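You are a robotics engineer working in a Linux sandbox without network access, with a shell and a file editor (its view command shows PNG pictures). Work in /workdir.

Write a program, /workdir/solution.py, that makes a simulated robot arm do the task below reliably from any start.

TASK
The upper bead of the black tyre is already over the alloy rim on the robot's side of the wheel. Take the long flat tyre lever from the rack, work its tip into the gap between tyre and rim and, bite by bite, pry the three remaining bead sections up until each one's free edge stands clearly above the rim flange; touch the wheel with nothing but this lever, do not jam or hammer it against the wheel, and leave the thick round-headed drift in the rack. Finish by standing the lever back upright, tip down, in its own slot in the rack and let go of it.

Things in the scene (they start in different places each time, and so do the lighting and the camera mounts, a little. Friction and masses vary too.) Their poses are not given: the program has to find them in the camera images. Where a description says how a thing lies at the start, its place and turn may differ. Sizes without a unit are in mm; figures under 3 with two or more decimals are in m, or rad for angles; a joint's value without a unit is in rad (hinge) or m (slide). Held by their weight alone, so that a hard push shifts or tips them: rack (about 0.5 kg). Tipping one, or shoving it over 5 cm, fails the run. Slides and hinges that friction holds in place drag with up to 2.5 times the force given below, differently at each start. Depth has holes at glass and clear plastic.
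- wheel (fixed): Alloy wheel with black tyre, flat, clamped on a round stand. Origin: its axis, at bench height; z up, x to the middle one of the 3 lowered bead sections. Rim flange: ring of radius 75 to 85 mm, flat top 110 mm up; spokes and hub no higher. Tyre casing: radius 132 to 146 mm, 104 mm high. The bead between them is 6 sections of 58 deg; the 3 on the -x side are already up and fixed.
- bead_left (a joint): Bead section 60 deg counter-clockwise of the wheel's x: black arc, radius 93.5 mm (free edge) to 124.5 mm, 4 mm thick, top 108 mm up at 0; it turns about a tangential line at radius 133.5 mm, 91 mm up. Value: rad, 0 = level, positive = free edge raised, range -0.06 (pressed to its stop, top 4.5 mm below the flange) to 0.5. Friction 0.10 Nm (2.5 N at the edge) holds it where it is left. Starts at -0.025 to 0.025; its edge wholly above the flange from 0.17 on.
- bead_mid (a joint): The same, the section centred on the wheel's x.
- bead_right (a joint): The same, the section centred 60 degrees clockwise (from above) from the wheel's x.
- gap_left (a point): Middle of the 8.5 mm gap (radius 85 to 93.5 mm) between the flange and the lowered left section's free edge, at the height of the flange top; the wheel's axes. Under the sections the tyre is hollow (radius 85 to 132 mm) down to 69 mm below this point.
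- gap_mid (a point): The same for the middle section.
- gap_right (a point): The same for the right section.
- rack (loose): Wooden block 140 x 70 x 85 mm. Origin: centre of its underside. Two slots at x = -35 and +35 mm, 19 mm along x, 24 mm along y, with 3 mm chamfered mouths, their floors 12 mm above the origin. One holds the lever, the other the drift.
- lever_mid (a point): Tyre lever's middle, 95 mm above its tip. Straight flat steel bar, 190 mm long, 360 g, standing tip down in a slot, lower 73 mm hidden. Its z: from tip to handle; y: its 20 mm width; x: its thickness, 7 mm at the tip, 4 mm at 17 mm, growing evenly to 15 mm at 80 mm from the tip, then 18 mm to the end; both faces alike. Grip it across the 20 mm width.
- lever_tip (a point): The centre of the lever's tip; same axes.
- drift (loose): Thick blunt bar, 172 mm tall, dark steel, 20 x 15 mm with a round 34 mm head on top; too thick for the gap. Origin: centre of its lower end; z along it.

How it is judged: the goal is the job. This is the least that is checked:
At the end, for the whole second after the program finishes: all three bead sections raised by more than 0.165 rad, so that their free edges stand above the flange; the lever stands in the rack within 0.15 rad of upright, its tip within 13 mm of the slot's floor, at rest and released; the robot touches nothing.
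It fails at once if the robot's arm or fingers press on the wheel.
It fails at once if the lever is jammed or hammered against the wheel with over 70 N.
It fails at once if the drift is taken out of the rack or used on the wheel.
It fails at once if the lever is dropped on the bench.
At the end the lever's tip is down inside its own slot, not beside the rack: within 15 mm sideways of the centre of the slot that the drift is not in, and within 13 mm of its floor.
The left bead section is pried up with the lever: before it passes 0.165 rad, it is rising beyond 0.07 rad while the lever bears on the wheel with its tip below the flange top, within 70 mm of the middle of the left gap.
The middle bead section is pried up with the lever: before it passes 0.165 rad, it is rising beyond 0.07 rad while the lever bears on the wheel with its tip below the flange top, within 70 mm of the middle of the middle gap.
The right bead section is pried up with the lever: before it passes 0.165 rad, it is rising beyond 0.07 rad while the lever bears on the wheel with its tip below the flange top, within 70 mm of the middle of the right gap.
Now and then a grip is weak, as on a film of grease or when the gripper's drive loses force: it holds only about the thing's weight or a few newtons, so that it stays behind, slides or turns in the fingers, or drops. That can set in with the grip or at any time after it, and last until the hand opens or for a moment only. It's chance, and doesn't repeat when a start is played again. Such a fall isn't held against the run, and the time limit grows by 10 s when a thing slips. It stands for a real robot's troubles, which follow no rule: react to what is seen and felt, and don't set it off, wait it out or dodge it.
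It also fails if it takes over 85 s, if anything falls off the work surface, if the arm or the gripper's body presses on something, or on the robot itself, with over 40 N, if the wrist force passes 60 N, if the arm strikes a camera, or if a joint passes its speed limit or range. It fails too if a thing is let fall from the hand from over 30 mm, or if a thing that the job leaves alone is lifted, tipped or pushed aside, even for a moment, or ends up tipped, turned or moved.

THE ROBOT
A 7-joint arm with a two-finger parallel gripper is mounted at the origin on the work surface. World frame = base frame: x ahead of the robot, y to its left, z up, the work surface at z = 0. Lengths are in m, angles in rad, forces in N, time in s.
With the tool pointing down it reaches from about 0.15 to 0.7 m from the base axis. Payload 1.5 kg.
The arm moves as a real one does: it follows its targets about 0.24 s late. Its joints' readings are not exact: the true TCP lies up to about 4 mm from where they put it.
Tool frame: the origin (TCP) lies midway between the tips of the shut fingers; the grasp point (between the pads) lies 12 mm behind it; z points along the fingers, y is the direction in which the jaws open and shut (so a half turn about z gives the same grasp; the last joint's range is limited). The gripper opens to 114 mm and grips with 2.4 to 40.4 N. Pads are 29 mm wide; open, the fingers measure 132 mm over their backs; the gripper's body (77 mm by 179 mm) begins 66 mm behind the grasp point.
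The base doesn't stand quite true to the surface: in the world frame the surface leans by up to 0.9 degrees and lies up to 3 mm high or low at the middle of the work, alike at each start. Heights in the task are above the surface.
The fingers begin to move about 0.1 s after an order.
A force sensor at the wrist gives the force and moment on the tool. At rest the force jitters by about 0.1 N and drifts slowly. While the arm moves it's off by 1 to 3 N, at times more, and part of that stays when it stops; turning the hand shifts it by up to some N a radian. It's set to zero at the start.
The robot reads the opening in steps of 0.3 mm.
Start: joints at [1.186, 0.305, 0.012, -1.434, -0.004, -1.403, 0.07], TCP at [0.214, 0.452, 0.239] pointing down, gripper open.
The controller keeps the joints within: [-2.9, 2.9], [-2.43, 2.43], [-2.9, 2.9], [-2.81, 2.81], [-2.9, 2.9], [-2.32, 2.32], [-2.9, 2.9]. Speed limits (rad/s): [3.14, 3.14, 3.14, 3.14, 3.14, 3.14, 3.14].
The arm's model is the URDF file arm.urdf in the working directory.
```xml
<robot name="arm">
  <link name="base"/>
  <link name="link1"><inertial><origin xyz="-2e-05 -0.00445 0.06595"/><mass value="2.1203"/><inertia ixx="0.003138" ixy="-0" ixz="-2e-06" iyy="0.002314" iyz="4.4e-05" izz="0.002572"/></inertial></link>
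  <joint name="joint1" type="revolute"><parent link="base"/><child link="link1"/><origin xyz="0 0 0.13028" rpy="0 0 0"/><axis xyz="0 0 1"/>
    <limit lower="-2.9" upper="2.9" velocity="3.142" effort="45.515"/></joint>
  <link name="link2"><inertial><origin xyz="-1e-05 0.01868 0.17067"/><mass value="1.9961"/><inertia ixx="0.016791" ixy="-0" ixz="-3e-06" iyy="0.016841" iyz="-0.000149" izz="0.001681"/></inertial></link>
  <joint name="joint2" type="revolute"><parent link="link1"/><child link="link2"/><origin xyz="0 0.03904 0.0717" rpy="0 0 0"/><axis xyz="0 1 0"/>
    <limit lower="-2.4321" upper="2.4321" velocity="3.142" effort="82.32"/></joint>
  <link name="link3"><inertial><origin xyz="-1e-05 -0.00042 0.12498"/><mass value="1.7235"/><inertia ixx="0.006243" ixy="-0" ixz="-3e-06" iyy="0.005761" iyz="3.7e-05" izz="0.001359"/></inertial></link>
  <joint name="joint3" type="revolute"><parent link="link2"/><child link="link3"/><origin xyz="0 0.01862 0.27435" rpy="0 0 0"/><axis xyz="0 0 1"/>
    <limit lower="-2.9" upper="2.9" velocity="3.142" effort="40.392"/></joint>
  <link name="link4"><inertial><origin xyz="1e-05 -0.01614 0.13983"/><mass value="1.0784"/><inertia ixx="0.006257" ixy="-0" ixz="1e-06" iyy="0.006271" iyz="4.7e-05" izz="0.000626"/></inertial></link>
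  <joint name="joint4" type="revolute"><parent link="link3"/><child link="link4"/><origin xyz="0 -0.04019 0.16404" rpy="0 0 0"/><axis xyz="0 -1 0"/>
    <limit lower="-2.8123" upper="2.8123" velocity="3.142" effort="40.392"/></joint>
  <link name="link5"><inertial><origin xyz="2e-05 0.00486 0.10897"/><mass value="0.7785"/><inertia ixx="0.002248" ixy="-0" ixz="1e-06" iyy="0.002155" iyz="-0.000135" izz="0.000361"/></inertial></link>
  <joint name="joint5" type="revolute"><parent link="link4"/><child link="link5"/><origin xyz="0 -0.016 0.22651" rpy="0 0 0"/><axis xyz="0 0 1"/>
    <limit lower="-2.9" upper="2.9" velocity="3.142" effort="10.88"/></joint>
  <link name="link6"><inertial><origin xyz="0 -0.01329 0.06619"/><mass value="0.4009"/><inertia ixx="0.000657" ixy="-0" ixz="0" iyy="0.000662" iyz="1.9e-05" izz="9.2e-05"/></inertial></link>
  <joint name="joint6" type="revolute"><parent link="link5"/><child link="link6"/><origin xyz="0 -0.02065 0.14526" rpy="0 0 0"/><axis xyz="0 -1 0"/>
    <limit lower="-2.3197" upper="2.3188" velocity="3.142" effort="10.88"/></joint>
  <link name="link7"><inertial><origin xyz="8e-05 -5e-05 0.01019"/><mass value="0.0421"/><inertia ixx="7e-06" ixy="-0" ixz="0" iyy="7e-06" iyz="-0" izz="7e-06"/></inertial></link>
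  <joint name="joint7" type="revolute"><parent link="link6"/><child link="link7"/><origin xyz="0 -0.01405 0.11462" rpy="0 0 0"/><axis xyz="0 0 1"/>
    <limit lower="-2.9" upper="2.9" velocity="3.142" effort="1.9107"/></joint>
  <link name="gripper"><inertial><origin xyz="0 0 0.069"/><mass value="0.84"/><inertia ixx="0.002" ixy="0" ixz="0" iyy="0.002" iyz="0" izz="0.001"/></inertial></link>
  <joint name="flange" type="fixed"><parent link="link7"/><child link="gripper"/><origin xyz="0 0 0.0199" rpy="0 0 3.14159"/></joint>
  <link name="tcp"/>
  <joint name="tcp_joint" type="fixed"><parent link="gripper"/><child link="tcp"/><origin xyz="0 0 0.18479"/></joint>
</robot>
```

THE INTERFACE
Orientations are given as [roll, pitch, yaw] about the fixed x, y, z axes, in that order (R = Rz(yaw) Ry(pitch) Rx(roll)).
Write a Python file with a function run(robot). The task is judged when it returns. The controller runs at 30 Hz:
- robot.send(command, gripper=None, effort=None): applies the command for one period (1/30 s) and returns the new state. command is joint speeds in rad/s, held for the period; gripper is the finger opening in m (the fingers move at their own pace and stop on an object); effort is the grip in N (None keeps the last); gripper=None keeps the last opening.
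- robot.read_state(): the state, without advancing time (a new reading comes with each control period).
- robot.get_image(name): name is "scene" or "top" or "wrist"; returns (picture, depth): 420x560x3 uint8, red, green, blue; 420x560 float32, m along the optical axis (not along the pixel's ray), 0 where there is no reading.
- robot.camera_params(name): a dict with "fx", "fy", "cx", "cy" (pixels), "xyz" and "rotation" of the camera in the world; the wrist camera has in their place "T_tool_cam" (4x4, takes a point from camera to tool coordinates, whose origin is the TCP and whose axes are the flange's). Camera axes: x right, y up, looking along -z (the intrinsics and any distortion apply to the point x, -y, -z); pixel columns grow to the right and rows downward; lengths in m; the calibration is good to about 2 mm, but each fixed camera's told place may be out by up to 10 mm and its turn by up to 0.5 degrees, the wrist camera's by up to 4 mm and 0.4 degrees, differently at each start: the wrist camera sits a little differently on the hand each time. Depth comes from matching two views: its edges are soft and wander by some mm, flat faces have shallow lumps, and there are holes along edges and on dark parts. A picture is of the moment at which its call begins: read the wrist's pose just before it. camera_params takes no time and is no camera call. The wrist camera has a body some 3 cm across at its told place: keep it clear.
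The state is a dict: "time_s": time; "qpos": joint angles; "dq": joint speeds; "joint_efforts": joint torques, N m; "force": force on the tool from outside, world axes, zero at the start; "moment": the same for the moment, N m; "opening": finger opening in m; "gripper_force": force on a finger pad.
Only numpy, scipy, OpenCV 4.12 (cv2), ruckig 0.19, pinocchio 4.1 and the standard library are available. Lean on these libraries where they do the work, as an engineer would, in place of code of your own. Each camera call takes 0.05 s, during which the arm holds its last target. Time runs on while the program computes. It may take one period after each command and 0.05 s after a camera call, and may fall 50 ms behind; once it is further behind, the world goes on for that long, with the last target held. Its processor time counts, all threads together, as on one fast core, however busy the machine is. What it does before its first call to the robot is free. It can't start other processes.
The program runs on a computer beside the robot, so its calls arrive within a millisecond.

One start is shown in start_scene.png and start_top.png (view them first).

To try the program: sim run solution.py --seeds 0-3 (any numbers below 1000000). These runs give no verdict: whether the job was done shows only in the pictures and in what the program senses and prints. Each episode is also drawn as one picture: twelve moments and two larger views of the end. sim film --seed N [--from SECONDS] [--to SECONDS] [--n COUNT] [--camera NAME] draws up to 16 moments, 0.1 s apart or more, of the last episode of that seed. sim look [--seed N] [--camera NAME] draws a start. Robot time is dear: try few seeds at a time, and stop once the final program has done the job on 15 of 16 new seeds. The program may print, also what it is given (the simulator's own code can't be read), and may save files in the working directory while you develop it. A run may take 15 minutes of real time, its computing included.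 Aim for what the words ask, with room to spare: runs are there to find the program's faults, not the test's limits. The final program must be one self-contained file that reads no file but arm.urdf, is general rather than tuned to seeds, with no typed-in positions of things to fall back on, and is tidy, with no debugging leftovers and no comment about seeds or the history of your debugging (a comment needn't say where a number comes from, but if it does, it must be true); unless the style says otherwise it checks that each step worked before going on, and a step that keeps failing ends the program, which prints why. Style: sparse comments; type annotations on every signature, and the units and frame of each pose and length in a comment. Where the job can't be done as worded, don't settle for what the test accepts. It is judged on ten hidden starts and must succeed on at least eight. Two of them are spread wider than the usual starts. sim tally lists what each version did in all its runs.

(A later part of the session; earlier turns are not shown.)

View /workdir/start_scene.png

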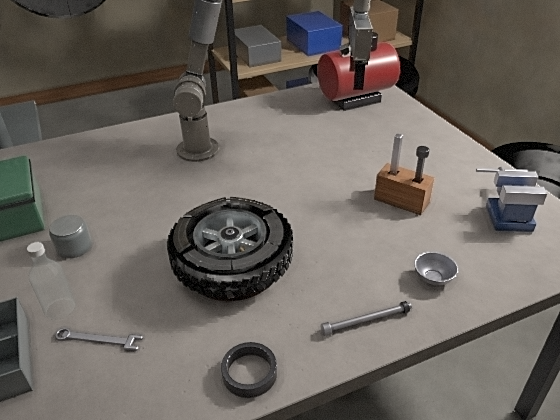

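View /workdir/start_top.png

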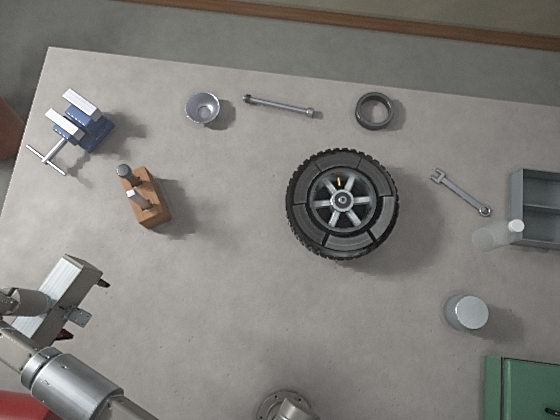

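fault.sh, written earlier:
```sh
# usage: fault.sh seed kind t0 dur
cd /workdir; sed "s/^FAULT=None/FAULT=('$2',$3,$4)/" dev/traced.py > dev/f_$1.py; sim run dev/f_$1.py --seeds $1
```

```bash
cd /workdir && cat dev/part_head.py dev/part_arm.py
```

```bash
cd /workdir && cat dev/part_job.py
```

```bash
cd /workdir && cat dev/part_vision.py; cat dev/fault.sh dev/harness.py
```

```text
"""Pry three tyre bead sections over the rim with the lever, then put the lever back.

Lengths are in m, angles in rad, forces in N. A pose is a 4x4 matrix (m). Poses and points are in
the world frame unless their comment names another.
Lever frame: origin at the tip, z to the handle, y along the width, x along the thickness.
Wheel and rack frames: origin on the bench under their middles, z up; the wheel's x points to the
middle lowered section and the rack's x along its two slots.
"""
from collections.abc import Callable, Iterator, Sequence
from dataclasses import dataclass
from itertools import product
from typing import Any, TypeVar

import cv2
import numpy as np
import pinocchio as pin
import ruckig
from scipy import ndimage
from scipy.interpolate import BPoly
from scipy.optimize import least_squares
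from scipy.spatial import KDTree

Array = np.ndarray
Stage = Callable[[], Any]
Found = TypeVar("Found")
cv2.setNumThreads(1)

DT = 1 / 30  # s
START_JOINTS = np.array([1.186, 0.305, 0.012, -1.434, -0.004, -1.403, 0.07])  # rad
JOINT_LIMITS = np.array([2.9, 2.43, 2.9, 2.81, 2.9, 2.32, 2.9]) - 0.08  # rad
GRASP_POINT = np.array([0.0, 0.0, -0.012])  # m, tool frame
SENSOR_POINT = np.array([0.0, 0.0, -0.185])  # m, tool frame
UP = np.array([0.0, 0.0, 1.0])
TOOL = np.eye(4)  # the TCP, as a frame held by the tool
GRIP_FORCE = 40.0  # N
SWING_FORCE = 5.0  # N: holds the lever's weight but lets it turn
HALF_OPEN, WIDE_OPEN = 0.04, 0.11  # m between the pads
HAND_MOMENT = 0.79  # N m at the sensor from the hand's own weight, with the hand level
# m, tool frame, y >= 0, with margins: corners of a finger's sweep, the body, the camera and the wrist
HAND_BOXES = np.array([[(-0.0165, 0.006, -0.080), (0.0165, 0.033, 0.002)],
                       [(-0.043, -1.0, -0.210), (0.043, 0.095, -0.074)],
                       [(0.040, -1.0, -0.195), (0.112, 0.035, -0.138)],
                       [(-0.060, -1.0, -0.380), (0.060, 0.070, -0.210)]])

# m, lever frame: the half thickness along z, and other places on the lever
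PROFILE_Z = np.array([0.0, 0.017, 0.080, 0.083, 0.190])
PROFILE_X = np.array([0.0035, 0.002, 0.0075, 0.009, 0.009])
LEVER_LENGTH, LEVER_WIDTH, LEVER_BALANCE, LEVER_GRASP = 0.190, 0.020, 0.112, 0.137
LEVER_WEIGHT = np.array([0.0, 0.0, -3.53])  # N, world axes

# m: radii from the wheel's axis, heights above the bench
FLANGE_RADIUS, FLANGE_HEIGHT = 0.085, 0.110
HINGE_RADIUS, HINGE_HEIGHT, BEAD_HEIGHT = 0.1335, 0.091, 0.108
RACK_HEIGHT, SLOT_FLOOR, SLOT_OFFSET = 0.085, 0.012, 0.035
HOLLOW_DEPTH = 0.069  # m below the flange's top
SECTIONS = {"left": np.pi / 3, "middle": 0.0, "right": -np.pi / 3}  # rad from the wheel's x

ENTRY_TILT, PRY_TILT, PRY_TWIST = 0.09, 0.85, 0.42  # rad: tilts to the hub, twist about the lever's z
ENTRY_DEPTH, PRY_DEPTH = 0.037, 0.044  # m of lever past the flange's edge
SAFE_HEIGHT = 0.32  # m, of the TCP: a hanging lever clears the wheel
HOVER = 0.008  # m of tip above the flange
PRESS = 0.0012  # m that the lever is aimed into the flange's side, to keep it in touch
FULCRUM_FORCE = 1.5  # N, net, on the flange while prying
# m below the flange's top and outside its edge at which the tip starts, try by try
ENTRIES = ((0.0013, 0.0012), (0.0025, 0.0020), (0.0015, 0.0002), (0.0035, 0.0030))
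RAISED = 0.22  # rad, with a margin over the 0.17 at which the edge clears the flange

MODEL = pin.buildModelFromUrdf("arm.urdf")
DATA = MODEL.createData()
TCP = MODEL.getFrameId("tcp")


class Failure(Exception):
    """A step that cannot be done."""


class Slip(Exception):
    """The lever is not held, or not standing, as it should be."""


# ---------------------------------------------------------------- geometry

def pose(xyz: Sequence[float] | Array = (0, 0, 0), roll: float = 0.0, pitch: float = 0.0,
         yaw: float = 0.0) -> Array:
    """The pose at `xyz` (m) with R = Rz(yaw) Ry(pitch) Rx(roll), in the caller's frame."""
    out = np.eye(4)
    out[:3, :3] = pin.rpy.rpyToMatrix(roll, pitch, yaw)
    out[:3, 3] = xyz
    return out


def apply(frame: Array, points: Array) -> Array:
    """Points (m) given in `frame`, expressed in the frame that `frame` is given in."""
    return points @ frame[:3, :3].T + frame[:3, 3]


def inverse(frame: Array) -> Array:
    return np.linalg.inv(frame)


def wrap(angle: float) -> float:
    return (angle + np.pi) % (2 * np.pi) - np.pi


def yaw_of(frame: Array) -> float:
    return float(np.arctan2(-frame[0, 1], frame[1, 1]))


def bearing(frame: Array) -> float:
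    """The direction (rad) of a frame's origin from the robot's base."""
    return float(np.arctan2(frame[1, 3], frame[0, 3]))


def half_thickness(z: float | Array) -> float | Array:
    """Half the lever's thickness (m) at `z` m from its tip."""
    return np.interp(z, PROFILE_Z, PROFILE_X)


def grip_pose(lean: float, at: float = LEVER_GRASP) -> Array:
    """The lever's pose in the tool frame, held `at` m from its tip with the hand leaning to its -x."""
    return pose(GRASP_POINT, roll=np.pi, pitch=-lean) @ pose((0, 0, -at))


def fk(q: Array) -> Array:
    """The tool's pose (m, world frame) at joints `q` (rad)."""
    pin.framesForwardKinematics(MODEL, DATA, q)
    return DATA.oMf[TCP].homogeneous


# ---------------------------------------------------------------- arm

def solve_ik(goal: Array, held: Array, seed: Array, rows: Sequence[int] = range(6),
             mobility: Sequence[float] = (1, 1, 0.1, 1, 1, 1, 1)) -> Array | None:
    """Joints that put the frame `held` (tool frame) at `goal`, in the given rows of its local twist."""
    q, rows, weights = seed.copy(), list(rows), np.asarray(mobility, float)
    to_held = pin.SE3(held).toActionMatrixInverse()
    for _ in range(60):
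        miss = inverse(fk(q) @ held) @ goal
        error = np.r_[miss[:3, 3], pin.log3(miss[:3, :3])][rows]
        if np.abs(error).max() < 2e-5:
            return q if (np.abs(q) < JOINT_LIMITS).all() and q[3] < -0.3 else None
        jacobian = (to_held @ pin.computeFrameJacobian(MODEL, DATA, q, TCP, pin.LOCAL))[rows]
        step = weights * (jacobian.T @ np.linalg.solve(
            jacobian * weights @ jacobian.T + 1e-6 * np.eye(len(rows)), error))
        q += step * min(1.0, 0.3 / np.abs(step).max())
    return None


def posture(goal: Array, held: Array) -> Array | None:
    """Elbow-up joints for a pose of the frame `held` (tool frame)."""
    tool = goal @ inverse(held)
    turn = wrap(bearing(tool) - np.arctan2(tool[1, 0], tool[0, 0]))
    return solve_ik(goal, held, np.array([bearing(tool), 0.4, 0, -1.4, 0, -1.3, turn]))


def progress(cruise: float, ramp: float) -> Iterator[float]:
    """A jerk-limited run from 0 to 1, a value per period; `cruise` s at full speed, `ramp` s to reach it."""
    job, run_up = ruckig.InputParameter(1), ruckig.Trajectory(1)
    speed = 1 / max(cruise, ramp)
    job.target_position, job.max_velocity = [1.0], [speed]
    job.max_acceleration, job.max_jerk = [1.5 * speed / ramp], [4.5 * speed / ramp ** 2]
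    ruckig.Ruckig(1).calculate(job, run_up)
    for time in np.arange(DT, run_up.duration + DT, DT):
        yield run_up.at_time(min(time, run_up.duration))[0][0]


class Arm:
    def __init__(self, robot: Any) -> None:
        self.robot = robot
        self.state = robot.read_state()
        # The servo starts from the nominal joints; the first readings have not yet settled on them.
        near = np.abs(self.state["qpos"] - START_JOINTS).max() < 0.02
        self.target = (START_JOINTS if near else self.state["qpos"]).copy()
        self.camera_shift = 0.0  # m, along the tool's y
        self.watch: Callable[[], None] | None = None

    def step(self, q: Array, **hand: float) -> None:
        speed = (q - self.target) / DT
        speed /= max(1.0, np.abs(speed).max() / 2.4)
        self.target = self.target + speed * DT
        self.state = self.robot.send(speed, **hand)
        if self.watch:
            self.watch()

    def hold(self, seconds: float, **hand: float) -> None:
        for _ in range(max(1, round(seconds / DT))):
            self.step(self.target, **hand)

    def settle(self) -> None:
        self.hold(0.27)
        for _ in range(15):
            if np.abs(self.state["dq"]).max() < 0.015:
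                break
            self.hold(DT)

    def tool(self) -> Array:
        """The tool's measured pose (m, world frame)."""
        return fk(self.state["qpos"])

    def aim(self) -> Array:
        """The tool's commanded pose (m, world frame)."""
        return fk(self.target)

    def look(self, name: str = "wrist") -> View:
        self.state = self.robot.read_state()
        tool = self.tool()
        _, depth = self.robot.get_image(name)
        params = self.robot.camera_params(name)
        if name == "wrist":
            camera = tool @ pose((0, -self.camera_shift, 0)) @ params["T_tool_cam"]
        else:
            camera = pose(params["xyz"], *params["rotation"])
        return View(back_project(depth, params, camera), tool)

    def observe(self, find: Callable[[View], Found], name: str = "wrist") -> Found:
        """What `find` makes of a picture, from the third picture at the latest."""
        for _ in range(2):
            try:
                return find(self.look(name))
            except Failure:
                self.hold(0.1)
        return find(self.look(name))

    def glide(self, end: Array | None, held: Array, via: Sequence[Array], speed: float) -> None:
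        """Blend the joints to `end`, the origin of `held` (tool frame) on a Bezier curve bent by `via` (m)."""
        if end is None:
            raise Failure("a pose is out of the arm's reach")
        start = self.target.copy()
        corners = np.array([(fk(start) @ held)[:3, 3], *via, (fk(end) @ held)[:3, 3]])
        curve = BPoly(corners[:, None], [0, 1])
        length = np.linalg.norm(np.diff(corners, axis=0), axis=1).sum()
        for s in progress(max(np.abs(end - start).max() / 1.3, length / speed), 0.5):
            blend = start + s * (end - start)
            q = solve_ik(pose(curve(s)), held, blend, range(3), (1, 1, 0.1, 1, 0.1, 1, 0))
            self.step(blend if q is None else q)

    def travel(self, goal: Array, held: Array, via: Sequence[Array] = ()) -> None:
        """Take `held` (tool frame) to `goal` through free space, curving towards the points `via` (m)."""
        self.glide(posture(goal, held), held, via, 0.4)

    def shift(self, offset: Array, speed: float) -> None:
        """Move the tool by `offset` (m, world axes) at `speed` m/s, even past a singularity."""
        goal = pose(offset) @ self.aim()
        end = solve_ik(goal, TOOL, self.target)
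        if end is None or np.abs(end - self.target).max() > 1.0:
            end = solve_ik(goal, TOOL, self.target, range(3))
        self.glide(end, TOOL, (), speed)

    def trace(self, path: Callable[[float], Array], held: Array, seconds: float,
              stop: Callable[[], bool] | None = None, planar: bool = False) -> bool:
        """Lead `held` (tool frame) along the poses path(0..1); False if `stop` cut it short.

        `planar` locks joints 3 and 5 and leaves the turn about `held`'s x free, which
        lets the wrist pass through straight without spinning.
        """
        freedom = ((0, 1, 2, 4, 5), (1, 1, 0, 1, 0, 1, 1)) if planar else ()
        for s in progress(seconds, 0.3):
            q = solve_ik(path(s), held, self.target, *freedom)
            if q is None:
                raise Failure("the path leaves the arm's reach")
            self.step(q)
            if stop and stop():
                return False
        return True

    def line(self, goal: Array, held: Array, speed: float, stop: Callable[[], bool] | None = None) -> bool:
        """Lead `held` (tool frame) straight to `goal` at `speed` m/s; False if `stop` cut it short."""
        start = self.aim() @ held
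        shift, turn = goal[:3, 3] - start[:3, 3], pin.log3(start[:3, :3].T @ goal[:3, :3])

        def path(s: float) -> Array:
            return pin.SE3(start[:3, :3] @ pin.exp3(s * turn), start[:3, 3] + s * shift).homogeneous

        seconds = max(np.linalg.norm(shift) / speed, np.linalg.norm(turn) / 0.7)
        return self.trace(path, held, seconds, stop)
```

```text
# ---------------------------------------------------------------- planning

def on_flange(site: Array, tilt: float, depth: float, clear: float, twist: float = 0.0) -> Array:
    """Lever pose, tilted to the hub, `depth` m past the flange's edge and `clear` m off it.

    `site` is the wheel's frame turned so that its x points at the bite.
    """
    reach = half_thickness(depth) * np.cos(twist) + LEVER_WIDTH / 2 * abs(np.sin(twist))
    return (site @ pose((FLANGE_RADIUS, 0, FLANGE_HEIGHT), pitch=-tilt)
            @ pose((reach + clear, 0, -depth), yaw=twist))


def plan_bite(wheel: Array, section: float) -> tuple[float, bool]:
    """Where to bite (rad from the wheel's x), and whether the pry stays near the arm's own plane.

    Just off that plane the wrist would spin, so the bite is shifted into it or well away from it.
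    """
    gap = wheel @ pose(yaw=section) @ pose((FLANGE_RADIUS, 0, 0))
    skew = wrap(yaw_of(gap) - bearing(gap))
    if abs(skew) < 0.38:
        return section - np.clip(skew, -0.12, 0.12), True
    return section + np.sign(skew) * np.clip(0.55 - abs(skew), 0, 0.15), False


def plan_lean(wheel: Array, slot: Array) -> float:
    """The least lean of the hand on the lever that reaches both the rack and the wheel's far side."""
    far_side = on_flange(pose(wheel[:3, 3], yaw=bearing(wheel)), ENTRY_TILT, -0.03, 0)
    for lean in (0.0, 0.08, 0.16, 0.24):
        joints = [posture(place, grip_pose(lean)) for place in (slot @ pose(0.1 * UP), far_side)]
        if all(q is not None and q[3] < -0.7 for q in joints):
            return lean
    return 0.32


def hand_hits(tool: Array, points: Array) -> bool:
    """Whether any point (m, world frame) lies in the half-open fingers, the hand or its camera."""
    local = apply(inverse(tool), points)
    local[:, 1] = np.abs(local[:, 1])
    return any(((local > low) & (local < high)).all(axis=1).any() for low, high in HAND_BOXES)


def plan_standing(rack: Array, slot: Array, grip: Array) -> Array | None:
    """The lowest pose of the lever in its slot that the hand reaches clear of the drift."""
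    other_slot = -apply(inverse(rack), slot[:3, 3])[0]
    drift = apply(rack, np.array(list(product(other_slot + np.array([-0.017, 0, 0.017]), (-0.017, 0, 0.017),
                                              np.linspace(0.096, 0.186, 7)))))
    for gap in (0.0, 0.012, 0.024):
        for turn in (0.0, np.pi):
            place = slot @ pose(gap * UP, yaw=turn)
            if not hand_hits(place @ inverse(grip), drift) and all(
                    posture(slot @ pose(height * UP, yaw=turn), grip) is not None for height in (gap, 0.09)):
                return place
    return None


def plan_pick(lever: Array, obstacles: Array) -> Array | None:
    """A grip (lever in the tool frame) on the fallen lever with the hand clear of the obstacle points."""
    best_at = LEVER_GRASP if lever[2, 2] > 0.95 else 0.165
    options = []
    for turn, lean, at, shallow in product(np.arange(4) * np.pi / 2, np.arange(-9, 10) * 0.2,
                                           (0.125, LEVER_GRASP, 0.15, 0.165), (0, 0.004, 0.008, 0.012)):
        grip = grip_pose(lean, at) @ pose((np.sign(lean) * shallow, 0, 0), yaw=turn)
        tilt = np.arccos(-lever[2, :3] @ grip[2, :3])
        if tilt < 1.0:
            options.append((tilt + 0.8 * abs(lean) + 0.3 * abs(np.sin(turn)) + 20 * abs(at - best_at)
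                            + 50 * shallow, grip))
    for _, grip in sorted(options, key=lambda option: option[0]):
        tool = lever @ inverse(grip)
        stops = (tool, tool @ pose(-0.07 * UP), pose((SAFE_HEIGHT - tool[2, 3]) * UP) @ tool)
        if hand_hits(tool, obstacles):
            continue
        joints = [posture(stop, TOOL) for stop in stops]
        if all(q is not None for q in joints) and min(abs(q[5]) for q in joints[:2]) > 0.3:
            return grip
    return None


# ---------------------------------------------------------------- the job

class Job:
    """Each stage returns the next one, or None when all is done."""

    def __init__(self, robot: Any) -> None:
        self.arm = Arm(robot)
        # m, world frame: two poses, and the xy of whatever else stands on the bench
        self.wheel, self.rack, self.others = self.arm.observe(survey, "top")
        self.wheel_seen = False
        self.slot: Array | None = None  # pose (m, world frame) of the floor of the lever's slot
        self.lean = 0.0  # rad, planned between hand and lever
        self.grip = grip_pose(0.0)  # pose (m, tool frame) of the lever, as last seen
        self.tare = np.zeros(6)  # N and N m, world axes
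        self.todo = list(SECTIONS)

    def work(self) -> None:
        stage, mishaps = self.start_at_rack, 0
        while stage:
            try:
                stage = stage()
            except Slip as why:
                mishaps += 1
                if mishaps > 5:
                    raise Failure(f"{why}, after five recoveries") from why
                print(f"recovering: {why}")
                stage = self.recover

    # ---- senses and hand

    def wrench(self) -> Array:
        """Force (N) and moment (N m) at the sensor, world axes, less the weights of hand and lever."""
        tool = self.arm.tool()
        balance = tool[:3, :3] @ (apply(self.grip, LEVER_BALANCE * UP) - SENSOR_POINT)
        moment = np.cross(balance, LEVER_WEIGHT) + HAND_MOMENT * np.cross(UP, tool[:3, 2])
        return np.r_[self.arm.state["force"] - LEVER_WEIGHT, self.arm.state["moment"] - moment]

    def zero(self) -> None:
        samples = []
        for _ in range(3):
            self.arm.hold(DT)
            samples.append(self.wrench())
        self.tare = np.mean(samples, axis=0)

    def load(self, depth: float = 0.0) -> tuple[float, float]:
        """Contact force (N) `depth` m from the tip, along the lever's x and z.

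        The x part comes from the moment, which drifts far less than the force.
        """
        axes = (self.arm.tool() @ self.grip)[:3, :3]
        force, moment = (self.wrench() - self.tare).reshape(2, 3) @ axes
        arm = depth * UP - apply(inverse(self.grip), SENSOR_POINT)
        return (moment[1] + arm[0] * force[2]) / arm[2], force[2]

    def pushed(self, limit: float) -> Callable[[], bool]:
        """A test for an upward force of over `limit` N."""
        return lambda: self.wrench()[2] - self.tare[2] > limit

    def lever(self) -> Array:
        """The held lever's commanded pose (m, world frame)."""
        return self.arm.aim() @ self.grip

    def held_at(self) -> float:
        """The distance (m) from the lever's tip to the grasp point."""
        return apply(inverse(self.grip), GRASP_POINT)[2]

    def tip_on_wheel(self) -> tuple[float, float]:
        """The tip's distance (m) from the wheel's axis, and its height (m) above the flange."""
        x, y, z = apply(inverse(self.wheel), self.lever()[:3, 3])
        return np.hypot(x, y), z - FLANGE_HEIGHT

    def feel_grip(self) -> None:
        if not 0.014 < self.arm.state["opening"] < 0.027:
            self.arm.watch = None
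            raise Slip("the lever is out of the fingers")

    def close_hand(self) -> None:
        self.arm.hold(0.45, gripper=0.0, effort=GRIP_FORCE)
        self.arm.watch = self.feel_grip

    def open_hand(self, seconds: float) -> None:
        self.arm.watch = None
        self.arm.hold(seconds, gripper=HALF_OPEN)

    def see_grip(self) -> None:
        for _ in range(3):
            grip = find_grip(self.arm.look(), self.grip)
            if grip is not None:
                self.grip = grip
                return
            self.arm.hold(0.1)
        raise Slip("the lever is not seen in the hand")

    def grip_is_good(self) -> bool:
        turned = (inverse(grip_pose(self.lean)) @ self.grip)[0, 0] < np.cos(0.14)
        shifted = np.abs(apply(inverse(self.grip), GRASP_POINT) - LEVER_GRASP * UP).max() > 0.012
        return not (turned or shifted or self.arm.state["gripper_force"] < 0.8 * GRIP_FORCE)

    def check_grip(self) -> None:
        self.see_grip()
        if not self.grip_is_good():
            raise Slip("the fingers have lost their hold on the lever")

    # ---- rack

    def start_at_rack(self) -> Stage | None:
        """See that the lever stands in the rack, and take it if there is work left."""
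        arm = self.arm
        arm.travel(self.rack @ pose((-0.04, 0, 0.265), np.pi, -0.3), TOOL)
        arm.settle()
        if self.slot is None:
            arm.camera_shift = finger_offset(arm.look(), arm.state["opening"])
        for _ in range(3):
            rack, lever = arm.observe(lambda view: find_rack(view, self.rack))
            if lever is not None:
                break
        if lever is None:
            if self.slot is None:
                raise Failure("the lever is not standing in the rack")
            print("the lever is not standing in the rack; looking for it")
            return self.pick_up
        side = np.sign(apply(inverse(rack), lever[:3, 3])[0])
        self.rack, self.slot = rack, rack @ pose((side * SLOT_OFFSET, 0, SLOT_FLOOR))
        if not self.todo:
            return None
        self.take_lever(lever)
        return self.work_on_wheel

    def take_lever(self, lever: Array) -> None:
        """Grip the lever that stands at `lever` (m, world frame) and lift it out of its slot."""
        arm = self.arm
        self.lean = plan_lean(self.wheel, self.slot)
        self.grip = grip_pose(self.lean)
        self.open_hand(DT)
        arm.travel(lever @ pose(0.075 * UP), self.grip)
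        self.zero()
        if not arm.line(lever, self.grip, 0.1, self.pushed(10)):
            raise Slip("the fingers ran into something at the rack")
        arm.settle()
        self.close_hand()
        arm.line(self.slot @ pose(0.04 * UP), self.grip, 0.08)
        arm.hold(0.2)
        self.check_grip()
        arm.line(self.slot @ pose(0.092 * UP), self.grip, 0.15)

    def beside_rack(self, towards: Array) -> Array:
        """A point (m, world frame) that leads the tip round the drift, on the side of the given pose."""
        side = np.copysign(1, apply(inverse(self.slot), towards[:3, 3])[1])
        return apply(self.slot, np.array([0, side * 0.09, 0.17]))

    def over_slot(self) -> bool:
        return bool(np.linalg.norm(self.lever()[:2, 3] - self.slot[:2, 3]) < 0.02)

    def stand_lever(self) -> Stage:
        arm = self.arm
        goal = plan_standing(self.rack, self.slot, self.grip)
        if goal is None:
            raise Failure("the lever cannot be stood in the rack as it is held")
        mouth = RACK_HEIGHT - apply(inverse(self.rack), goal[:3, 3])[2]  # m above the goal
        above = goal @ pose((mouth + 0.015) * UP)
        if not self.over_slot():
            arm.travel(above, self.grip, [self.lever()[:3, 3] + 0.07 * UP, self.beside_rack(self.lever())])
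        for shift in ((0, 0), (0, 0.004), (0, -0.004), (0.006, 0), (-0.006, 0)):
            arm.settle()
            self.see_grip()
            place = goal @ pose((*shift, 0))
            entered = apply(inverse(goal), self.lever()[:3, 3])[2] < mouth - 0.005
            if not entered:
                arm.line(place @ pose((mouth + 0.006) * UP), self.grip, 0.06)
            self.zero()
            if ((entered or arm.line(place @ pose((mouth - 0.015) * UP), self.grip, 0.035, self.pushed(5)))
                    and arm.line(place @ pose(0.004 * UP), self.grip, 0.07, self.pushed(7))):
                arm.line(place @ pose(-0.001 * UP), self.grip, 0.015, self.pushed(3))
            arm.settle()
            self.see_grip()
            if apply(inverse(goal), (arm.tool() @ self.grip)[:3, 3])[2] < 0.005:
                self.open_hand(0.35)
                arm.line(pose(0.085 * UP) @ arm.aim(), TOOL, 0.18)
                return self.start_at_rack
            print("the lever did not reach the slot's floor; trying again")
            arm.line(above, self.grip, 0.08)
        raise Failure("the lever does not go into its slot")

    # ---- wheel

    def work_on_wheel(self) -> Stage:
        arm = self.arm
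        if self.tip_on_wheel()[0] > 0.1:
            over = pose((*self.wheel[:2, 3], 0.16), yaw=bearing(self.wheel))
            detour = [self.beside_rack(over)] if self.over_slot() else []
            arm.travel(over, self.grip, [self.lever()[:3, 3] + 0.05 * UP, *detour])
        if not self.wheel_seen:
            arm.settle()
            self.check_grip()
            self.wheel = arm.observe(
                lambda view: find_wheel_turn(view, fit_flange(view, find_bench(view) @ self.wheel)))
            self.wheel_seen = True
        while self.todo:
            self.raise_section(self.todo[0])
            self.todo.pop(0)
        return self.stand_lever

    def raise_section(self, name: str) -> None:
        arm = self.arm
        bite, planar = plan_bite(self.wheel, SECTIONS[name])
        hover = on_flange(self.wheel @ pose(yaw=bite), ENTRY_TILT, -HOVER, 0.0012)
        arm.travel(hover, self.grip, [hover[:3, 3] + 0.012 * UP])

        def measure(view: View) -> tuple[Array, float]:
            wheel = fit_flange(view, self.wheel)
            return wheel, bead_angle(view, wheel, SECTIONS[name])

        misses = bites = 0
        while True:
            # Lever and flange are measured from one place, so that the camera's own errors cancel.
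            arm.settle()
            self.check_grip()
            self.wheel, angle = arm.observe(measure)
            if angle > RAISED:
                print(f"{name} section raised to {angle:.2f} rad")
                return
            if misses == len(ENTRIES):
                raise Failure(f"the tip does not go into the {name} gap")
            if bites == 3:
                raise Failure(f"the {name} section stays at {angle:.2f} rad")
            site = self.wheel @ pose(yaw=bite)
            if self.insert(site, *ENTRIES[misses]):
                self.pry(site, planar, PRY_TWIST + 0.08 * bites)
                bites += 1
                self.check_grip()
            else:
                print(f"the tip missed the {name} gap; trying again")
                misses += 1
            if not arm.line(on_flange(site, ENTRY_TILT, -HOVER, 0.0015), self.grip, 0.09,
                            lambda: self.load()[1] < -20):
                raise Slip("the lever is caught in the gap")

    def insert(self, site: Array, dip: float, outside: float) -> bool:
        """Dip the tip (m) just outside the flange, draw it in to the flange's side and slide it down."""
        arm = self.arm
        self.zero()
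        if not arm.line(on_flange(site, ENTRY_TILT, dip, outside), self.grip, 0.025, self.pushed(5)):
            return False
        arm.hold(0.4)
        if self.pushed(5)():
            return False
        arm.line(on_flange(site, ENTRY_TILT, dip, -PRESS), self.grip, 0.01)
        arm.hold(0.2)

        def sink(s: float) -> Array:
            return on_flange(site, ENTRY_TILT, dip + (ENTRY_DEPTH - dip) * s * (1 + 2 * s) / 3, -PRESS)

        return arm.trace(sink, self.grip, 1.1, self.pushed(6))

    def pry(self, site: Array, planar: bool, twist: float) -> None:
        """Lever the bead up over the flange's edge, twist (rad) to lift it further, and stand up again."""
        arm = self.arm
        pivot = pose(PRY_DEPTH * UP)
        held = self.grip @ pivot
        twist *= np.sign(arm.target[6]) or 1.0
        clear, stroke = -PRESS, 0.0

        def place(s: float, off: float) -> Array:
            tilt = np.interp(s, [0, 0.85], [ENTRY_TILT, PRY_TILT])
            depth = np.interp(s, [0.4, 0.8], [ENTRY_DEPTH, PRY_DEPTH])
            return on_flange(site, tilt, depth, off, np.interp(s, [0.7, 1], [0, twist])) @ pivot

        def lever_up(s: float) -> Array:
            nonlocal clear, stroke
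            stroke = s
            clear = np.clip(clear + 0.0008 * (self.load(PRY_DEPTH)[0] - FULCRUM_FORCE) * DT, -0.006, 0.004)
            return place(s, clear)

        def stand_up(s: float) -> Array:
            return place(stroke * (1 - s), clear + s * (0.001 - clear))

        def overloaded(across: float, along: float) -> Callable[[], bool]:
            return lambda: bool((np.abs(self.load(PRY_DEPTH)) > (across, along)).any())

        if arm.trace(lever_up, held, 2.8, overloaded(9, 20), planar):
            arm.hold(0.3)
        if not arm.trace(stand_up, held, 1.5, overloaded(20, 35), planar):
            raise Slip("the lever is caught in the gap")

    # ---- after a slip

    def recover(self) -> Stage:
        arm = self.arm
        arm.settle()
        if arm.watch:
            self.see_grip()
            radius, height = self.tip_on_wheel()
            if 0.076 < radius < 0.125 and height < 0.015 and self.lever()[2, 2] > np.cos(0.3):
                self.regrip_on_wheel()
            self.draw_out()
            return self.carry_on()
        at_rack = self.over_slot()
        self.open_hand(DT)
        arm.shift(-0.06 * arm.aim()[:3, 2], 0.15)
        return self.start_at_rack if at_rack else self.pick_up

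    def carry_on(self) -> Stage:
        self.arm.settle()
        self.see_grip()
        good = self.todo and self.grip_is_good() and not self.over_slot()
        return self.work_on_wheel if good else self.stand_lever

    def rest_on_wheel(self) -> None:
        """Lower the lever until it is felt to bear on the wheel, or seen to slide up in the fingers."""
        arm = self.arm
        self.zero()
        bears = self.pushed(2.5)
        for _ in range(12):
            room = max(self.tip_on_wheel()[1] + HOLLOW_DEPTH + 0.003, 0.0)
            before = self.held_at()
            # No further at a time than would keep the lever's end off the palm, were it to slide.
            step = min(room, max(before - 0.130, 0.004))
            free = arm.line(self.lever() @ pose(-step * UP), self.grip, 0.025, bears)
            if free:
                arm.hold(0.25)
            self.see_grip()
            if not free or bears() or step == room or self.held_at() < before - 0.002:
                break
        arm.line(arm.tool(), TOOL, 0.05)

    def regrip_on_wheel(self) -> None:
        """Let go of the lever while the wheel carries it, and take a fresh hold."""
        arm = self.arm
        self.rest_on_wheel()
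        self.see_grip()
        lever = self.lever()
        if self.tip_on_wheel()[1] < -0.02:
            # The gap keeps it standing, so there is time to slide the hand back to its place.
            self.open_hand(0.2)
            self.grip = grip_pose(self.lean)
            arm.line(lever, self.grip, 0.08)
            arm.settle()
        else:
            arm.line(pose(lever[:3, 3], yaw=yaw_of(lever)), self.grip, 0.03)
            arm.settle()
            self.open_hand(0.1)
        self.close_hand()
        self.see_grip()

    def draw_out(self) -> None:
        """Pull the lever along its length until its tip is above the wheel, if it is down in it."""
        radius, height = self.tip_on_wheel()
        axis = self.lever()[:3, 2]
        if radius < 0.135 and height < 0.015 and axis[2] > 0.1:
            self.arm.shift(min((0.02 - height) / axis[2], 0.09) * axis, 0.1)

    def search(self) -> tuple[Array, View]:
        """The fallen lever's pose (m, world frame), and the view it was found in."""
        arm = self.arm
        arm.hold(DT, gripper=WIDE_OPEN)
        for spot in (self.lever(), self.wheel, pose((self.wheel[:3, 3] + self.rack[:3, 3]) / 2), self.rack):
            reach = np.clip(np.hypot(*spot[:2, 3]) - 0.06, 0.25, 0.58)
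            arm.travel(pose(yaw=bearing(spot)) @ pose((reach, 0, SAFE_HEIGHT), np.pi, -0.3), TOOL,
                       [np.r_[arm.aim()[:2, 3], SAFE_HEIGHT]])
            arm.settle()
            view = arm.look()
            lever = find_loose_lever(view, self.wheel, self.rack, self.others)
            if lever is not None:
                return lever, view
        raise Failure("the fallen lever is not to be found")

    def pick_up(self) -> Stage:
        arm = self.arm
        lever, view = self.search()
        points = within(scene_points(view)[::2, ::2].reshape(-1, 3), apply(lever, LEVER_GRASP * UP), 0.22)
        grip = plan_pick(lever, points[lever_distance(points, lever) > 0.005])
        if grip is None:
            raise Failure("the fallen lever lies where the hand cannot take it safely")
        self.grip, tool = grip, lever @ inverse(grip)
        self.open_hand(DT)
        ready = tool @ pose(-0.07 * UP)
        arm.travel(ready, TOOL, [np.r_[ready[:2, 3], max(ready[2, 3], 0.26)]])
        self.zero()
        if not (arm.line(tool @ pose(-0.015 * UP), TOOL, 0.1, self.pushed(7))
                and arm.line(tool, TOOL, 0.03, self.pushed(5))):
            raise Slip("the fingers ran into something beside the lever")
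        arm.settle()
        self.close_hand()
        if (arm.state["opening"] < 0.019) != (abs(grip[1, 0]) > 0.7):
            self.grip = grip @ pose(yaw=np.pi / 2)
        self.draw_out()
        arm.shift(max(SAFE_HEIGHT - arm.aim()[2, 3], 0.01) * UP, 0.25)
        if abs(grip[2, 2]) < np.cos(0.45):
            # Held crosswise, it cannot be stood in the rack: ease the grip until it hangs.
            arm.settle()
            for effort in np.geomspace(14, SWING_FORCE, 30):
                arm.hold(DT, effort=effort)
            arm.hold(0.3)
            arm.hold(DT, effort=GRIP_FORCE)
        return self.carry_on()


def run(robot: Any) -> None:
    try:
        Job(robot).work()
        print("done: three sections up and the lever back in its slot")
    except Failure as why:
        print(f"stopped: {why}")
```

```text
# ---------------------------------------------------------------- vision

@dataclass
class View:
    points: Array  # m, world frame, one per pixel, NaN where there is no reading
    tool: Array  # pose of the tool (m, world frame) at the moment of the picture

    def cloud(self, step: int = 1) -> Array:
        points = self.points[::step, ::step].reshape(-1, 3)
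        return points[np.isfinite(points[:, 0])]


def back_project(depth: Array, params: dict[str, Any], camera: Array) -> Array:
    """World-frame points (m) from a depth picture (m) and the camera's world-frame pose."""
    rows, cols = np.indices(depth.shape, dtype=np.float32)
    z = np.where(depth > 0, depth, np.nan)
    local = np.dstack([(cols - params["cx"]) / params["fx"] * z,
                       (params["cy"] - rows) / params["fy"] * z, -z])
    return cv2.transform(local.astype(np.float32), camera[:3])


def find_bench(view: View) -> Array:
    """A frame on the bench surface, below the world's origin, z along the surface's normal."""
    points = view.cloud(4)
    points = points[(np.abs(points[:, 2]) < 0.04) & (np.hypot(points[:, 0], points[:, 1]) < 0.9)]
    if len(points) < 300:
        raise Failure("the bench is not in view")
    design = np.c_[points[:, :2], np.ones(len(points))]
    plane = np.array([0, 0, np.median(points[:, 2])])
    for tolerance in (0.015, 0.008, 0.004):
        near = np.abs(points[:, 2] - design @ plane) < tolerance
        plane = np.linalg.lstsq(design[near], points[near, 2], rcond=None)[0]
    return pose((0, 0, plane[2]), roll=plane[1], pitch=-plane[0])


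@dataclass
class Grid:
    """A square raster over a frame's x (rows) and y (columns)."""
    centre: Array  # m, xy in the frame of the points it is given
    half: float  # m
    cell: float  # m

    def cells(self, points: Array) -> tuple[Array, Array]:
        """Rows and columns of points (m); those outside fall on the border."""
        reach = round(self.half / self.cell)
        index = np.clip(np.rint((points[:, :2] - self.centre) / self.cell).astype(int), -reach, reach) + reach
        return index[:, 0], index[:, 1]

    def mark(self, points: Array) -> Array:
        image = np.zeros((2 * round(self.half / self.cell) + 1,) * 2, np.float32)
        image[self.cells(points)] = 1
        return image

    def place(self, index: Any) -> Array:
        return self.centre + (np.asarray(index) - round(self.half / self.cell)) * self.cell

    def best_ring(self, points: Array, bands: Sequence[tuple[float, float, float]]) -> Array:
        """The centre (m) at which points best fit bands of (inner radius in m, outer radius, weight)."""
        reach = round(max(band[1] for band in bands) / self.cell)
        radius = np.hypot(*np.mgrid[-reach:reach + 1, -reach:reach + 1]) * self.cell
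        kernel = sum(weight * ((radius > low) & (radius < high)) for low, high, weight in bands)
        score = cv2.matchTemplate(self.mark(points), kernel.astype(np.float32), cv2.TM_CCORR)
        return self.place(np.add(np.unravel_index(score.argmax(), score.shape), reach))


def at_height(points: Array, low: float, high: float) -> Array:
    """The points with z between `low` and `high` (m, the points' frame)."""
    return points[(points[:, 2] > low) & (points[:, 2] < high)]


def within(points: Array, centre: Array, radius: float) -> Array:
    """The points within `radius` of `centre` in xy (m, the points' frame)."""
    return points[np.linalg.norm(points[:, :2] - centre[:2], axis=1) < radius]


def find_rack_top(points: Array, grid: Grid, tolerance: float) -> tuple[Array, float]:
    """Centre (m) and yaw of the rack among bench-frame points: a 140 x 70 mm top with a post on it."""
    top = at_height(points, RACK_HEIGHT - tolerance, RACK_HEIGHT + tolerance)
    posts = grid.mark(at_height(points, 0.165, 0.215))
    square = np.ones((3, 3), np.uint8)
    solid = np.maximum(cv2.morphologyEx(grid.mark(top), cv2.MORPH_CLOSE, square), posts)
    labels, _ = ndimage.label(cv2.morphologyEx(solid, cv2.MORPH_OPEN, square))
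    found = []
    for label in np.unique(labels[(posts > 0) & (labels > 0)]):
        face = top[labels[grid.cells(top)] == label, :2].astype(np.float32)
        if len(face) < 100:
            continue
        centre, size, angle = cv2.minAreaRect(face)
        yaw = np.radians(angle) + (np.pi / 2 if size[0] < size[1] else 0)
        found.append((abs(max(size) - 0.140) + abs(min(size) - 0.070), np.array(centre), wrap(2 * yaw) / 2))
    if not found or min(item[0] for item in found) > 0.05:
        raise Failure("the rack is not in view")
    return min(found, key=lambda item: item[0])[1:]


def survey(view: View) -> tuple[Array, Array, Array]:
    """Rough poses of the wheel (without its turn) and the rack, and the xy (m) of other things."""
    bench = find_bench(view)
    points = apply(inverse(bench), view.cloud())
    grid = Grid(np.zeros(2), 1.0, 0.004)
    wheel = grid.best_ring(at_height(points, 0.085, 0.135), [(0.07, 0.14, 1), (0.155, 0.18, -2)])
    centre, yaw = find_rack_top(points, grid, 0.014)
    things = cv2.morphologyEx(grid.mark(at_height(points, 0.008, 0.22)), cv2.MORPH_OPEN, np.ones((2, 2)))
    things = grid.place(np.argwhere(things))
    others = (np.linalg.norm(things - wheel, axis=1) > 0.18) & (np.linalg.norm(things - centre, axis=1) > 0.11)
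    return pose((*wheel, 0)), pose((*centre, 0), yaw=yaw), things[others]


def find_rack(view: View, rough: Array) -> tuple[Array, Array | None]:
    """Poses of the rack and of the lever, if that stands in it, from the wrist camera."""
    bench = find_bench(view)
    points = within(apply(inverse(bench), view.cloud()), rough[:3, 3], 0.14)
    centre, yaw = find_rack_top(points, Grid(rough[:2, 3], 0.14, 0.0015), 0.004)
    yaw = yaw_of(rough) + wrap(2 * (yaw - yaw_of(rough))) / 2
    rack = bench @ pose((*centre, 0), yaw=yaw)
    points = apply(inverse(rack) @ bench, points)
    for slot in (-SLOT_OFFSET, SLOT_OFFSET):
        top = at_height(within(points, np.array([slot, 0]), 0.04), 0.193, 0.215)
        if len(top) < 100:
            continue
        top = top[top[:, 2] > np.median(top[:, 2]) - 0.003]
        middle = np.percentile(top, [5, 95], axis=0).mean(axis=0)
        if np.ptp(np.percentile(top[:, 1], [2, 98])) < 0.026:
            lean = (middle[0] - slot) / 0.15
            return rack, rack @ pose(middle, pitch=lean) @ pose(-LEVER_LENGTH * UP)
    return rack, None


def finger_offset(view: View, opening: float) -> float:
    """How far (m, along the tool's y) the wrist camera sees the open jaws' middle from the TCP."""
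    points = at_height(apply(inverse(view.tool), view.cloud()), -0.03, -0.008)
    points = points[(np.abs(points[:, 0]) < 0.009)
                    & (np.abs(np.abs(points[:, 1]) - opening / 2) < 0.009)]
    pads = [points[side * points[:, 1] > 0, 1] for side in (-1, 1)]
    if min(len(pad) for pad in pads) < 30:
        return 0.0
    return float(np.median(pads[0]) + np.median(pads[1])) / 2


def lever_distance(points: Array, lever: Array) -> Array:
    """Signed distances (m) of points from the lever's surface, pose and points in one frame."""
    x, y, z = ((points - lever[:3, 3]) @ lever[:3, :3]).T
    return np.max([np.abs(x) - half_thickness(z), np.abs(y) - LEVER_WIDTH / 2, z - LEVER_LENGTH, -z], axis=0)


def misfit(points: Array, lever: Array) -> float:
    """Mean capped distance (m) of points from the lever, pose and points in one frame."""
    return float(np.minimum(np.abs(lever_distance(points, lever)), 0.003).mean())


def thin(points: Array, count: int) -> Array:
    return points[::len(points) // count + 1]


def find_grip(view: View, guess: Array) -> Array | None:
    """The pose of the lever between the fingers, in the tool frame; None if it is not there."""
    points = apply(inverse(view.tool), view.cloud())
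    points = points[(np.abs(points[:, 1]) < 0.005) & (points[:, 2] > -0.074)]
    reach = np.linalg.norm(points - GRASP_POINT, axis=1)
    points, near = points[reach < 0.19], thin(points[reach < 0.06], 400)
    if len(near) < 150:
        return None
    edge_on = pose(yaw=np.pi / 2 * (abs(guess[1, 0]) > 0.7))

    def seated(lean: float) -> Array:
        frame = grip_pose(lean)
        local = apply(inverse(frame), near)
        top = np.percentile(local[:, 2], 90)
        near_edge = np.percentile(local[local[:, 2] > top - 0.005, 0], 95)
        return frame @ pose((near_edge - PROFILE_X[-1], 0, top - LEVER_LENGTH)) @ edge_on

    def moved(start: Array, x: Array) -> Array:
        return pose((x[0], 0, x[1]), pitch=10 * x[2]) @ start

    grip = min([guess, *map(seated, np.arange(-1.6, 1.6, 0.05))], key=lambda item: misfit(near, item))
    for band, scale in ((0.008, 0.001), (0.003, 0.0004)):
        z = apply(inverse(grip), points)[:, 2]
        keep = (np.abs(lever_distance(points, grip)) < band) & (z > 0.010)
        # The handle fills most of the picture; thin it out so that the blade counts too.
        bins = (z[keep] / 0.01).astype(int)
        used = points[keep][np.random.default_rng(0).random(len(bins)) < 8 / np.sqrt(np.bincount(bins)[bins])]
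        if len(used) < 50:
            return None
        fit = least_squares(lambda x: lever_distance(used, moved(grip, x)), np.zeros(3),
                            loss="cauchy", f_scale=scale, x_scale=0.001, max_nfev=12)
        grip = moved(grip, fit.x)
    return grip if misfit(near, grip) < 0.0015 else None


def scene_points(view: View) -> Array:
    """The view's points, with NaN on the hand and at depth edges."""
    ahead = cv2.transform(view.points, inverse(view.tool)[:3])[..., 2]
    hand = cv2.dilate((ahead < 0.01).astype(np.uint8), np.ones((11, 11), np.uint8)) > 0
    known = np.isfinite(ahead)
    jump = (cv2.dilate(np.where(known, ahead, -9), np.ones((3, 3), np.uint8))
            - cv2.erode(np.where(known, ahead, 9), np.ones((3, 3), np.uint8)))
    return np.where((hand | (jump > 0.012))[..., None], np.nan, view.points)


def fit_loose_lever(points: Array, start: Array) -> Array:
    """The lever's pose fitted to points on it, which reach to its upper end if not to its lower."""
    def slid(lever: Array, seen: Array) -> Array:
        low, high = np.percentile(apply(inverse(lever), seen)[:, 2], [1, 99])
        return lever @ pose((low - 0.002 if lever[2, 2] < -0.08 else high + 0.002 - LEVER_LENGTH) * UP)

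    def moved(x: Array) -> Array:
        return start @ pose(x[:3] + LEVER_BALANCE * UP, *(10 * x[3:5]), 80 * x[5]) @ pose(-LEVER_BALANCE * UP)

    start = slid(start, points)
    fit = least_squares(lambda x: lever_distance(points, moved(x)), np.zeros(6), loss="cauchy",
                        f_scale=0.0015, x_scale=0.001, max_nfev=15)
    return slid(moved(fit.x), points)


def find_loose_lever(view: View, wheel: Array, rack: Array, others: Array) -> Array | None:
    """The lever's pose wherever it has fallen: the best fit to anything new in the scene."""
    points = scene_points(view)
    height = cv2.transform(points, inverse(find_bench(view))[:3])[..., 2]
    radius = np.linalg.norm(points[..., :2] - wheel[:2, 3], axis=2)
    # Anything above `floor` (m over the bench) is not hub, spokes, flange, bead, rack or bench.
    floor = np.select([radius < edge for edge in (0.035, 0.067, 0.094, 0.16)], [0.114, 0.1, 0.114, 0.129], 0.007)
    x, y, _ = cv2.split(cv2.transform(points, inverse(rack)[:3]))
    floor[(np.abs(x) < 0.078) & (np.abs(y) < 0.043)] = 0.19
    new = (height > floor) & (height < 0.31)
    new[new] = np.isinf(KDTree(others).query(points[new][:, :2], distance_upper_bound=0.018)[0])
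    labels, count = ndimage.label(ndimage.binary_dilation(new, iterations=3))
    found = []
    for label in 1 + np.flatnonzero(np.bincount(labels[new], minlength=count + 1)[1:] > 150):
        pixels = new & (labels == label)
        if np.percentile(height[pixels], 75) < 0.014:
            continue
        blob = thin(points[pixels].astype(float), 300)
        middle = blob.mean(axis=0)
        along = np.linalg.svd(blob - middle, full_matrices=False)[2][0]
        if np.ptp(blob @ along) < 0.07 and np.median(height[pixels]) < 0.15:
            continue
        for axis, turn in product((along, -along, UP), (0, np.pi / 2)):
            start = pose(middle - 0.006 * (UP - axis[2] * axis),
                         pitch=np.arccos(axis[2]), yaw=np.arctan2(axis[1], axis[0]))
            lever = fit_loose_lever(blob, start @ pose(yaw=turn))
            found.append((misfit(blob, lever), lever))
    best = min(found, key=lambda item: item[0], default=(np.inf, None))
    return best[1] if best[0] < 0.0012 else None


def wheel_points(view: View, wheel: Array) -> Array:
    """Wheel-frame points (m) on the wheel, less those at the blurred outline of anything above it."""
    points = cv2.transform(view.points, inverse(wheel)[:3])
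    above = cv2.dilate((points[..., 2] > 0.145).astype(np.uint8), np.ones((11, 11), np.uint8))
    return within(points[(above == 0) & (points[..., 2] > 0.09)], np.zeros(2), 0.19)


def fit_flange(view: View, wheel: Array) -> Array:
    """The wheel's pose with its place and lean fitted to the flange's top."""
    points = wheel_points(view, wheel)
    centre = Grid(np.zeros(2), 0.135, 0.0015).best_ring(
        at_height(points, FLANGE_HEIGHT - 0.006, FLANGE_HEIGHT + 0.006),
        [(0.066, 0.073, -1), (0.075, 0.084, 1), (0.086, 0.092, -1)])
    points = within(points, centre, 0.096)
    plane = np.array([0, 0, FLANGE_HEIGHT])
    ring = 0.0795
    for tolerance in (0.007, 0.004, 0.003, 0.002, 0.002, 0.002, 0.002):
        offset = points[:, :2] - centre
        radius = np.linalg.norm(offset, axis=1)
        design = np.c_[offset, np.ones(len(offset))]
        top = (np.abs(radius - ring) < 0.009) & (np.abs(points[:, 2] - design @ plane) < tolerance)
        crest = top & (np.abs(radius - ring) < 0.0025)
        if crest.sum() < 200:
            raise Failure("the rim flange is not in view")
        step = np.linalg.lstsq(np.c_[offset[top] / radius[top, None], np.ones(top.sum())],
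                               radius[top] - ring, rcond=None)[0]
        centre, ring = centre + step[:2], ring + step[2]
        plane = np.linalg.lstsq(design[crest], points[crest, 2], rcond=None)[0]
    if abs(ring - 0.080) > 0.003:
        raise Failure("what is in view is not the rim flange")
    return (wheel @ pose((*centre, plane[2]), roll=plane[1], pitch=-plane[0])
            @ pose((0, 0, -FLANGE_HEIGHT)))


def find_wheel_turn(view: View, wheel: Array) -> Array:
    """The wheel's pose turned so that its x points to the middle of the three lowered sections."""
    points = wheel_points(view, wheel)
    radius = np.hypot(points[:, 0], points[:, 1])
    points = points[(radius > 0.103) & (radius < 0.113) & (points[:, 2] > BEAD_HEIGHT - 0.004)]
    degree = np.degrees(np.arctan2(points[:, 1], points[:, 0])).astype(int) % 360
    lowered = np.where(points[:, 2] < BEAD_HEIGHT + 0.004, 1.0, -1.0)
    votes = np.bincount(degree, lowered, 360) / np.maximum(np.bincount(degree, minlength=360), 1)
    if (votes > 0.5).sum() < 60 or (votes < -0.5).sum() < 20:
        raise Failure("cannot tell the lowered bead sections from the raised ones")
    score = ndimage.gaussian_filter1d(ndimage.uniform_filter1d(votes, 181, mode="wrap"), 2, mode="wrap")
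    return wheel @ pose(yaw=np.radians(score.argmax()))


def bead_angle(view: View, wheel: Array, section: float) -> float:
    """The hinge angle (rad) of the section `section` rad from the wheel's x, from its top's height."""
    points = apply(pose(yaw=-section), wheel_points(view, wheel))
    radius = np.hypot(points[:, 0], points[:, 1])
    points = points[(radius > 0.106) & (radius < 0.119) & (np.abs(points[:, 1]) < 0.42 * points[:, 0])]
    if len(points) < 100:
        raise Failure("the bead section is not in view")
    inward, rise = HINGE_RADIUS - points[:, 0], points[:, 2] - HINGE_HEIGHT
    level = np.arcsin(np.minimum((BEAD_HEIGHT - HINGE_HEIGHT) / np.hypot(inward, rise), 1))
    return float(np.median(np.arctan2(rise, inward) - level))


# usage: fault.sh seed kind t0 dur
cd /workdir; sed "s/^FAULT=None/FAULT=('$2',$3,$4)/" dev/traced.py > dev/f_$1.py; sim run dev/f_$1.py --seeds $1


# ======== development tracing (not part of the solution)
import pickle, os, time as _time
np.set_printoptions(precision=1,suppress=True,linewidth=200)
FAULT=None
LOG=[];PICS=[];TAG=[''];JOB=[None]
def _wrapm(cls,name,say=False):
    f=getattr(cls,name)
    def g(self,*a,**k):
        JOB[0]=self;old=TAG[0];TAG[0]=name
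        if say: print(f"  [{self.arm.state['time_s']:.1f}] {name}")
        try: return f(self,*a,**k)
        finally: TAG[0]=old
    setattr(cls,name,g)
for _n in ('take_lever','work_on_wheel','stand_lever','recover','pick_up','regrip_on_wheel'):
    if hasattr(Job,_n): _wrapm(Job,_n,True)
for _n in ('insert','pry','raise_section','start_at_rack'): _wrapm(Job,_n)
_sg=Job.see_grip
def _see(self):
    old=self.grip;v=_sg(self);m=inverse(old)@self.grip;h=apply(inverse(self.grip),GRASP_POINT)-apply(inverse(old),GRASP_POINT)
    if abs(m[0,2])>.012 or np.abs(h).max()>.002: print(f"  [{self.arm.state['time_s']:.1f}] grip moved: {np.degrees(np.arcsin(m[0,2])):.1f} deg, {h*1e3} mm (lean {self.lean})")
    return v
Job.see_grip=_see
_fr=find_rack
def find_rack(v,r):
    k,l=_fr(v,r)
    if l is not None:
        m=inverse(k)@l;print(f"  rack {k[:2,3]*1e3} yaw {np.degrees(yaw_of(k)):.1f}; lever top in rack {apply(m,.19*UP)*1e3}")
    return k,l
class Spy:
    def __init__(s,r): s.r=r;s.low=False;s.st=r.read_state()
    def __getattr__(s,n): return getattr(s.r,n)
    def send(s,v,**k):
        k=s.fault(k)
        st=s.st=s.r.send(v,**k);j=JOB[0]
        if j: LOG.append((TAG[0],j.arm.target.copy(),st,j.grip,j.wheel,j.tare))
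        low=bool(j and j.arm.watch) and st['gripper_force']<33
        if low!=s.low: print(f"  [{st['time_s']:.2f}] pad force {st['gripper_force']:.1f} opening {st['opening']*1e3:.1f}")
        s.low=low
        return st
    phase=0
    def fault(s,k):
        if not FAULT: return k
        kind,t0,dur=FAULT;t=s.st['time_s']
        if s.phase==0 and t>=t0:
            s.phase=1;print(f'  [{t:.1f}] EMULATED {kind}')
            return dict(effort=2.4) if kind=='weak' else dict(gripper=.024)
        if s.phase==1:
            if k.get('gripper',0)>0: s.phase=2;return {**k,'effort':40}
            if kind=='slide':
                if t>=t0+dur: k['gripper']=0;k['effort']=2.4
                return k
            if t>=t0+dur: s.phase=2;return dict(gripper=0,effort=40)
            if 'effort' in k: k['effort']=2.4
        return k
    def get_image(s,n):
        st=s.r.read_state();im,dep=s.r.get_image(n);PICS.append(dict(name=n,tag=TAG[0],im=im,dep=dep,p=s.r.camera_params(n),q=st['qpos'],t=st['time_s']));return im,dep
_run=run
def run(robot):
    try: _run(Spy(robot))
    finally:
        t=robot.read_state()['time_s'];w=JOB[0].wheel;f=f"/workdir/dev/log_{w[0,3]*1e3:.0f}_{w[1,3]*1e3:.0f}_{FAULT[1] if FAULT else ''}.pkl"
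        print(f"  end {t:.1f} s, wheel yaw {np.degrees(yaw_of(w)):.0f}, slot {JOB[0].slot[:2,3]*1e3} yaw {np.degrees(yaw_of(JOB[0].slot)):.0f} lean {JOB[0].lean}",f[9:])
        pickle.dump((LOG,PICS),open(f,'wb'))
```

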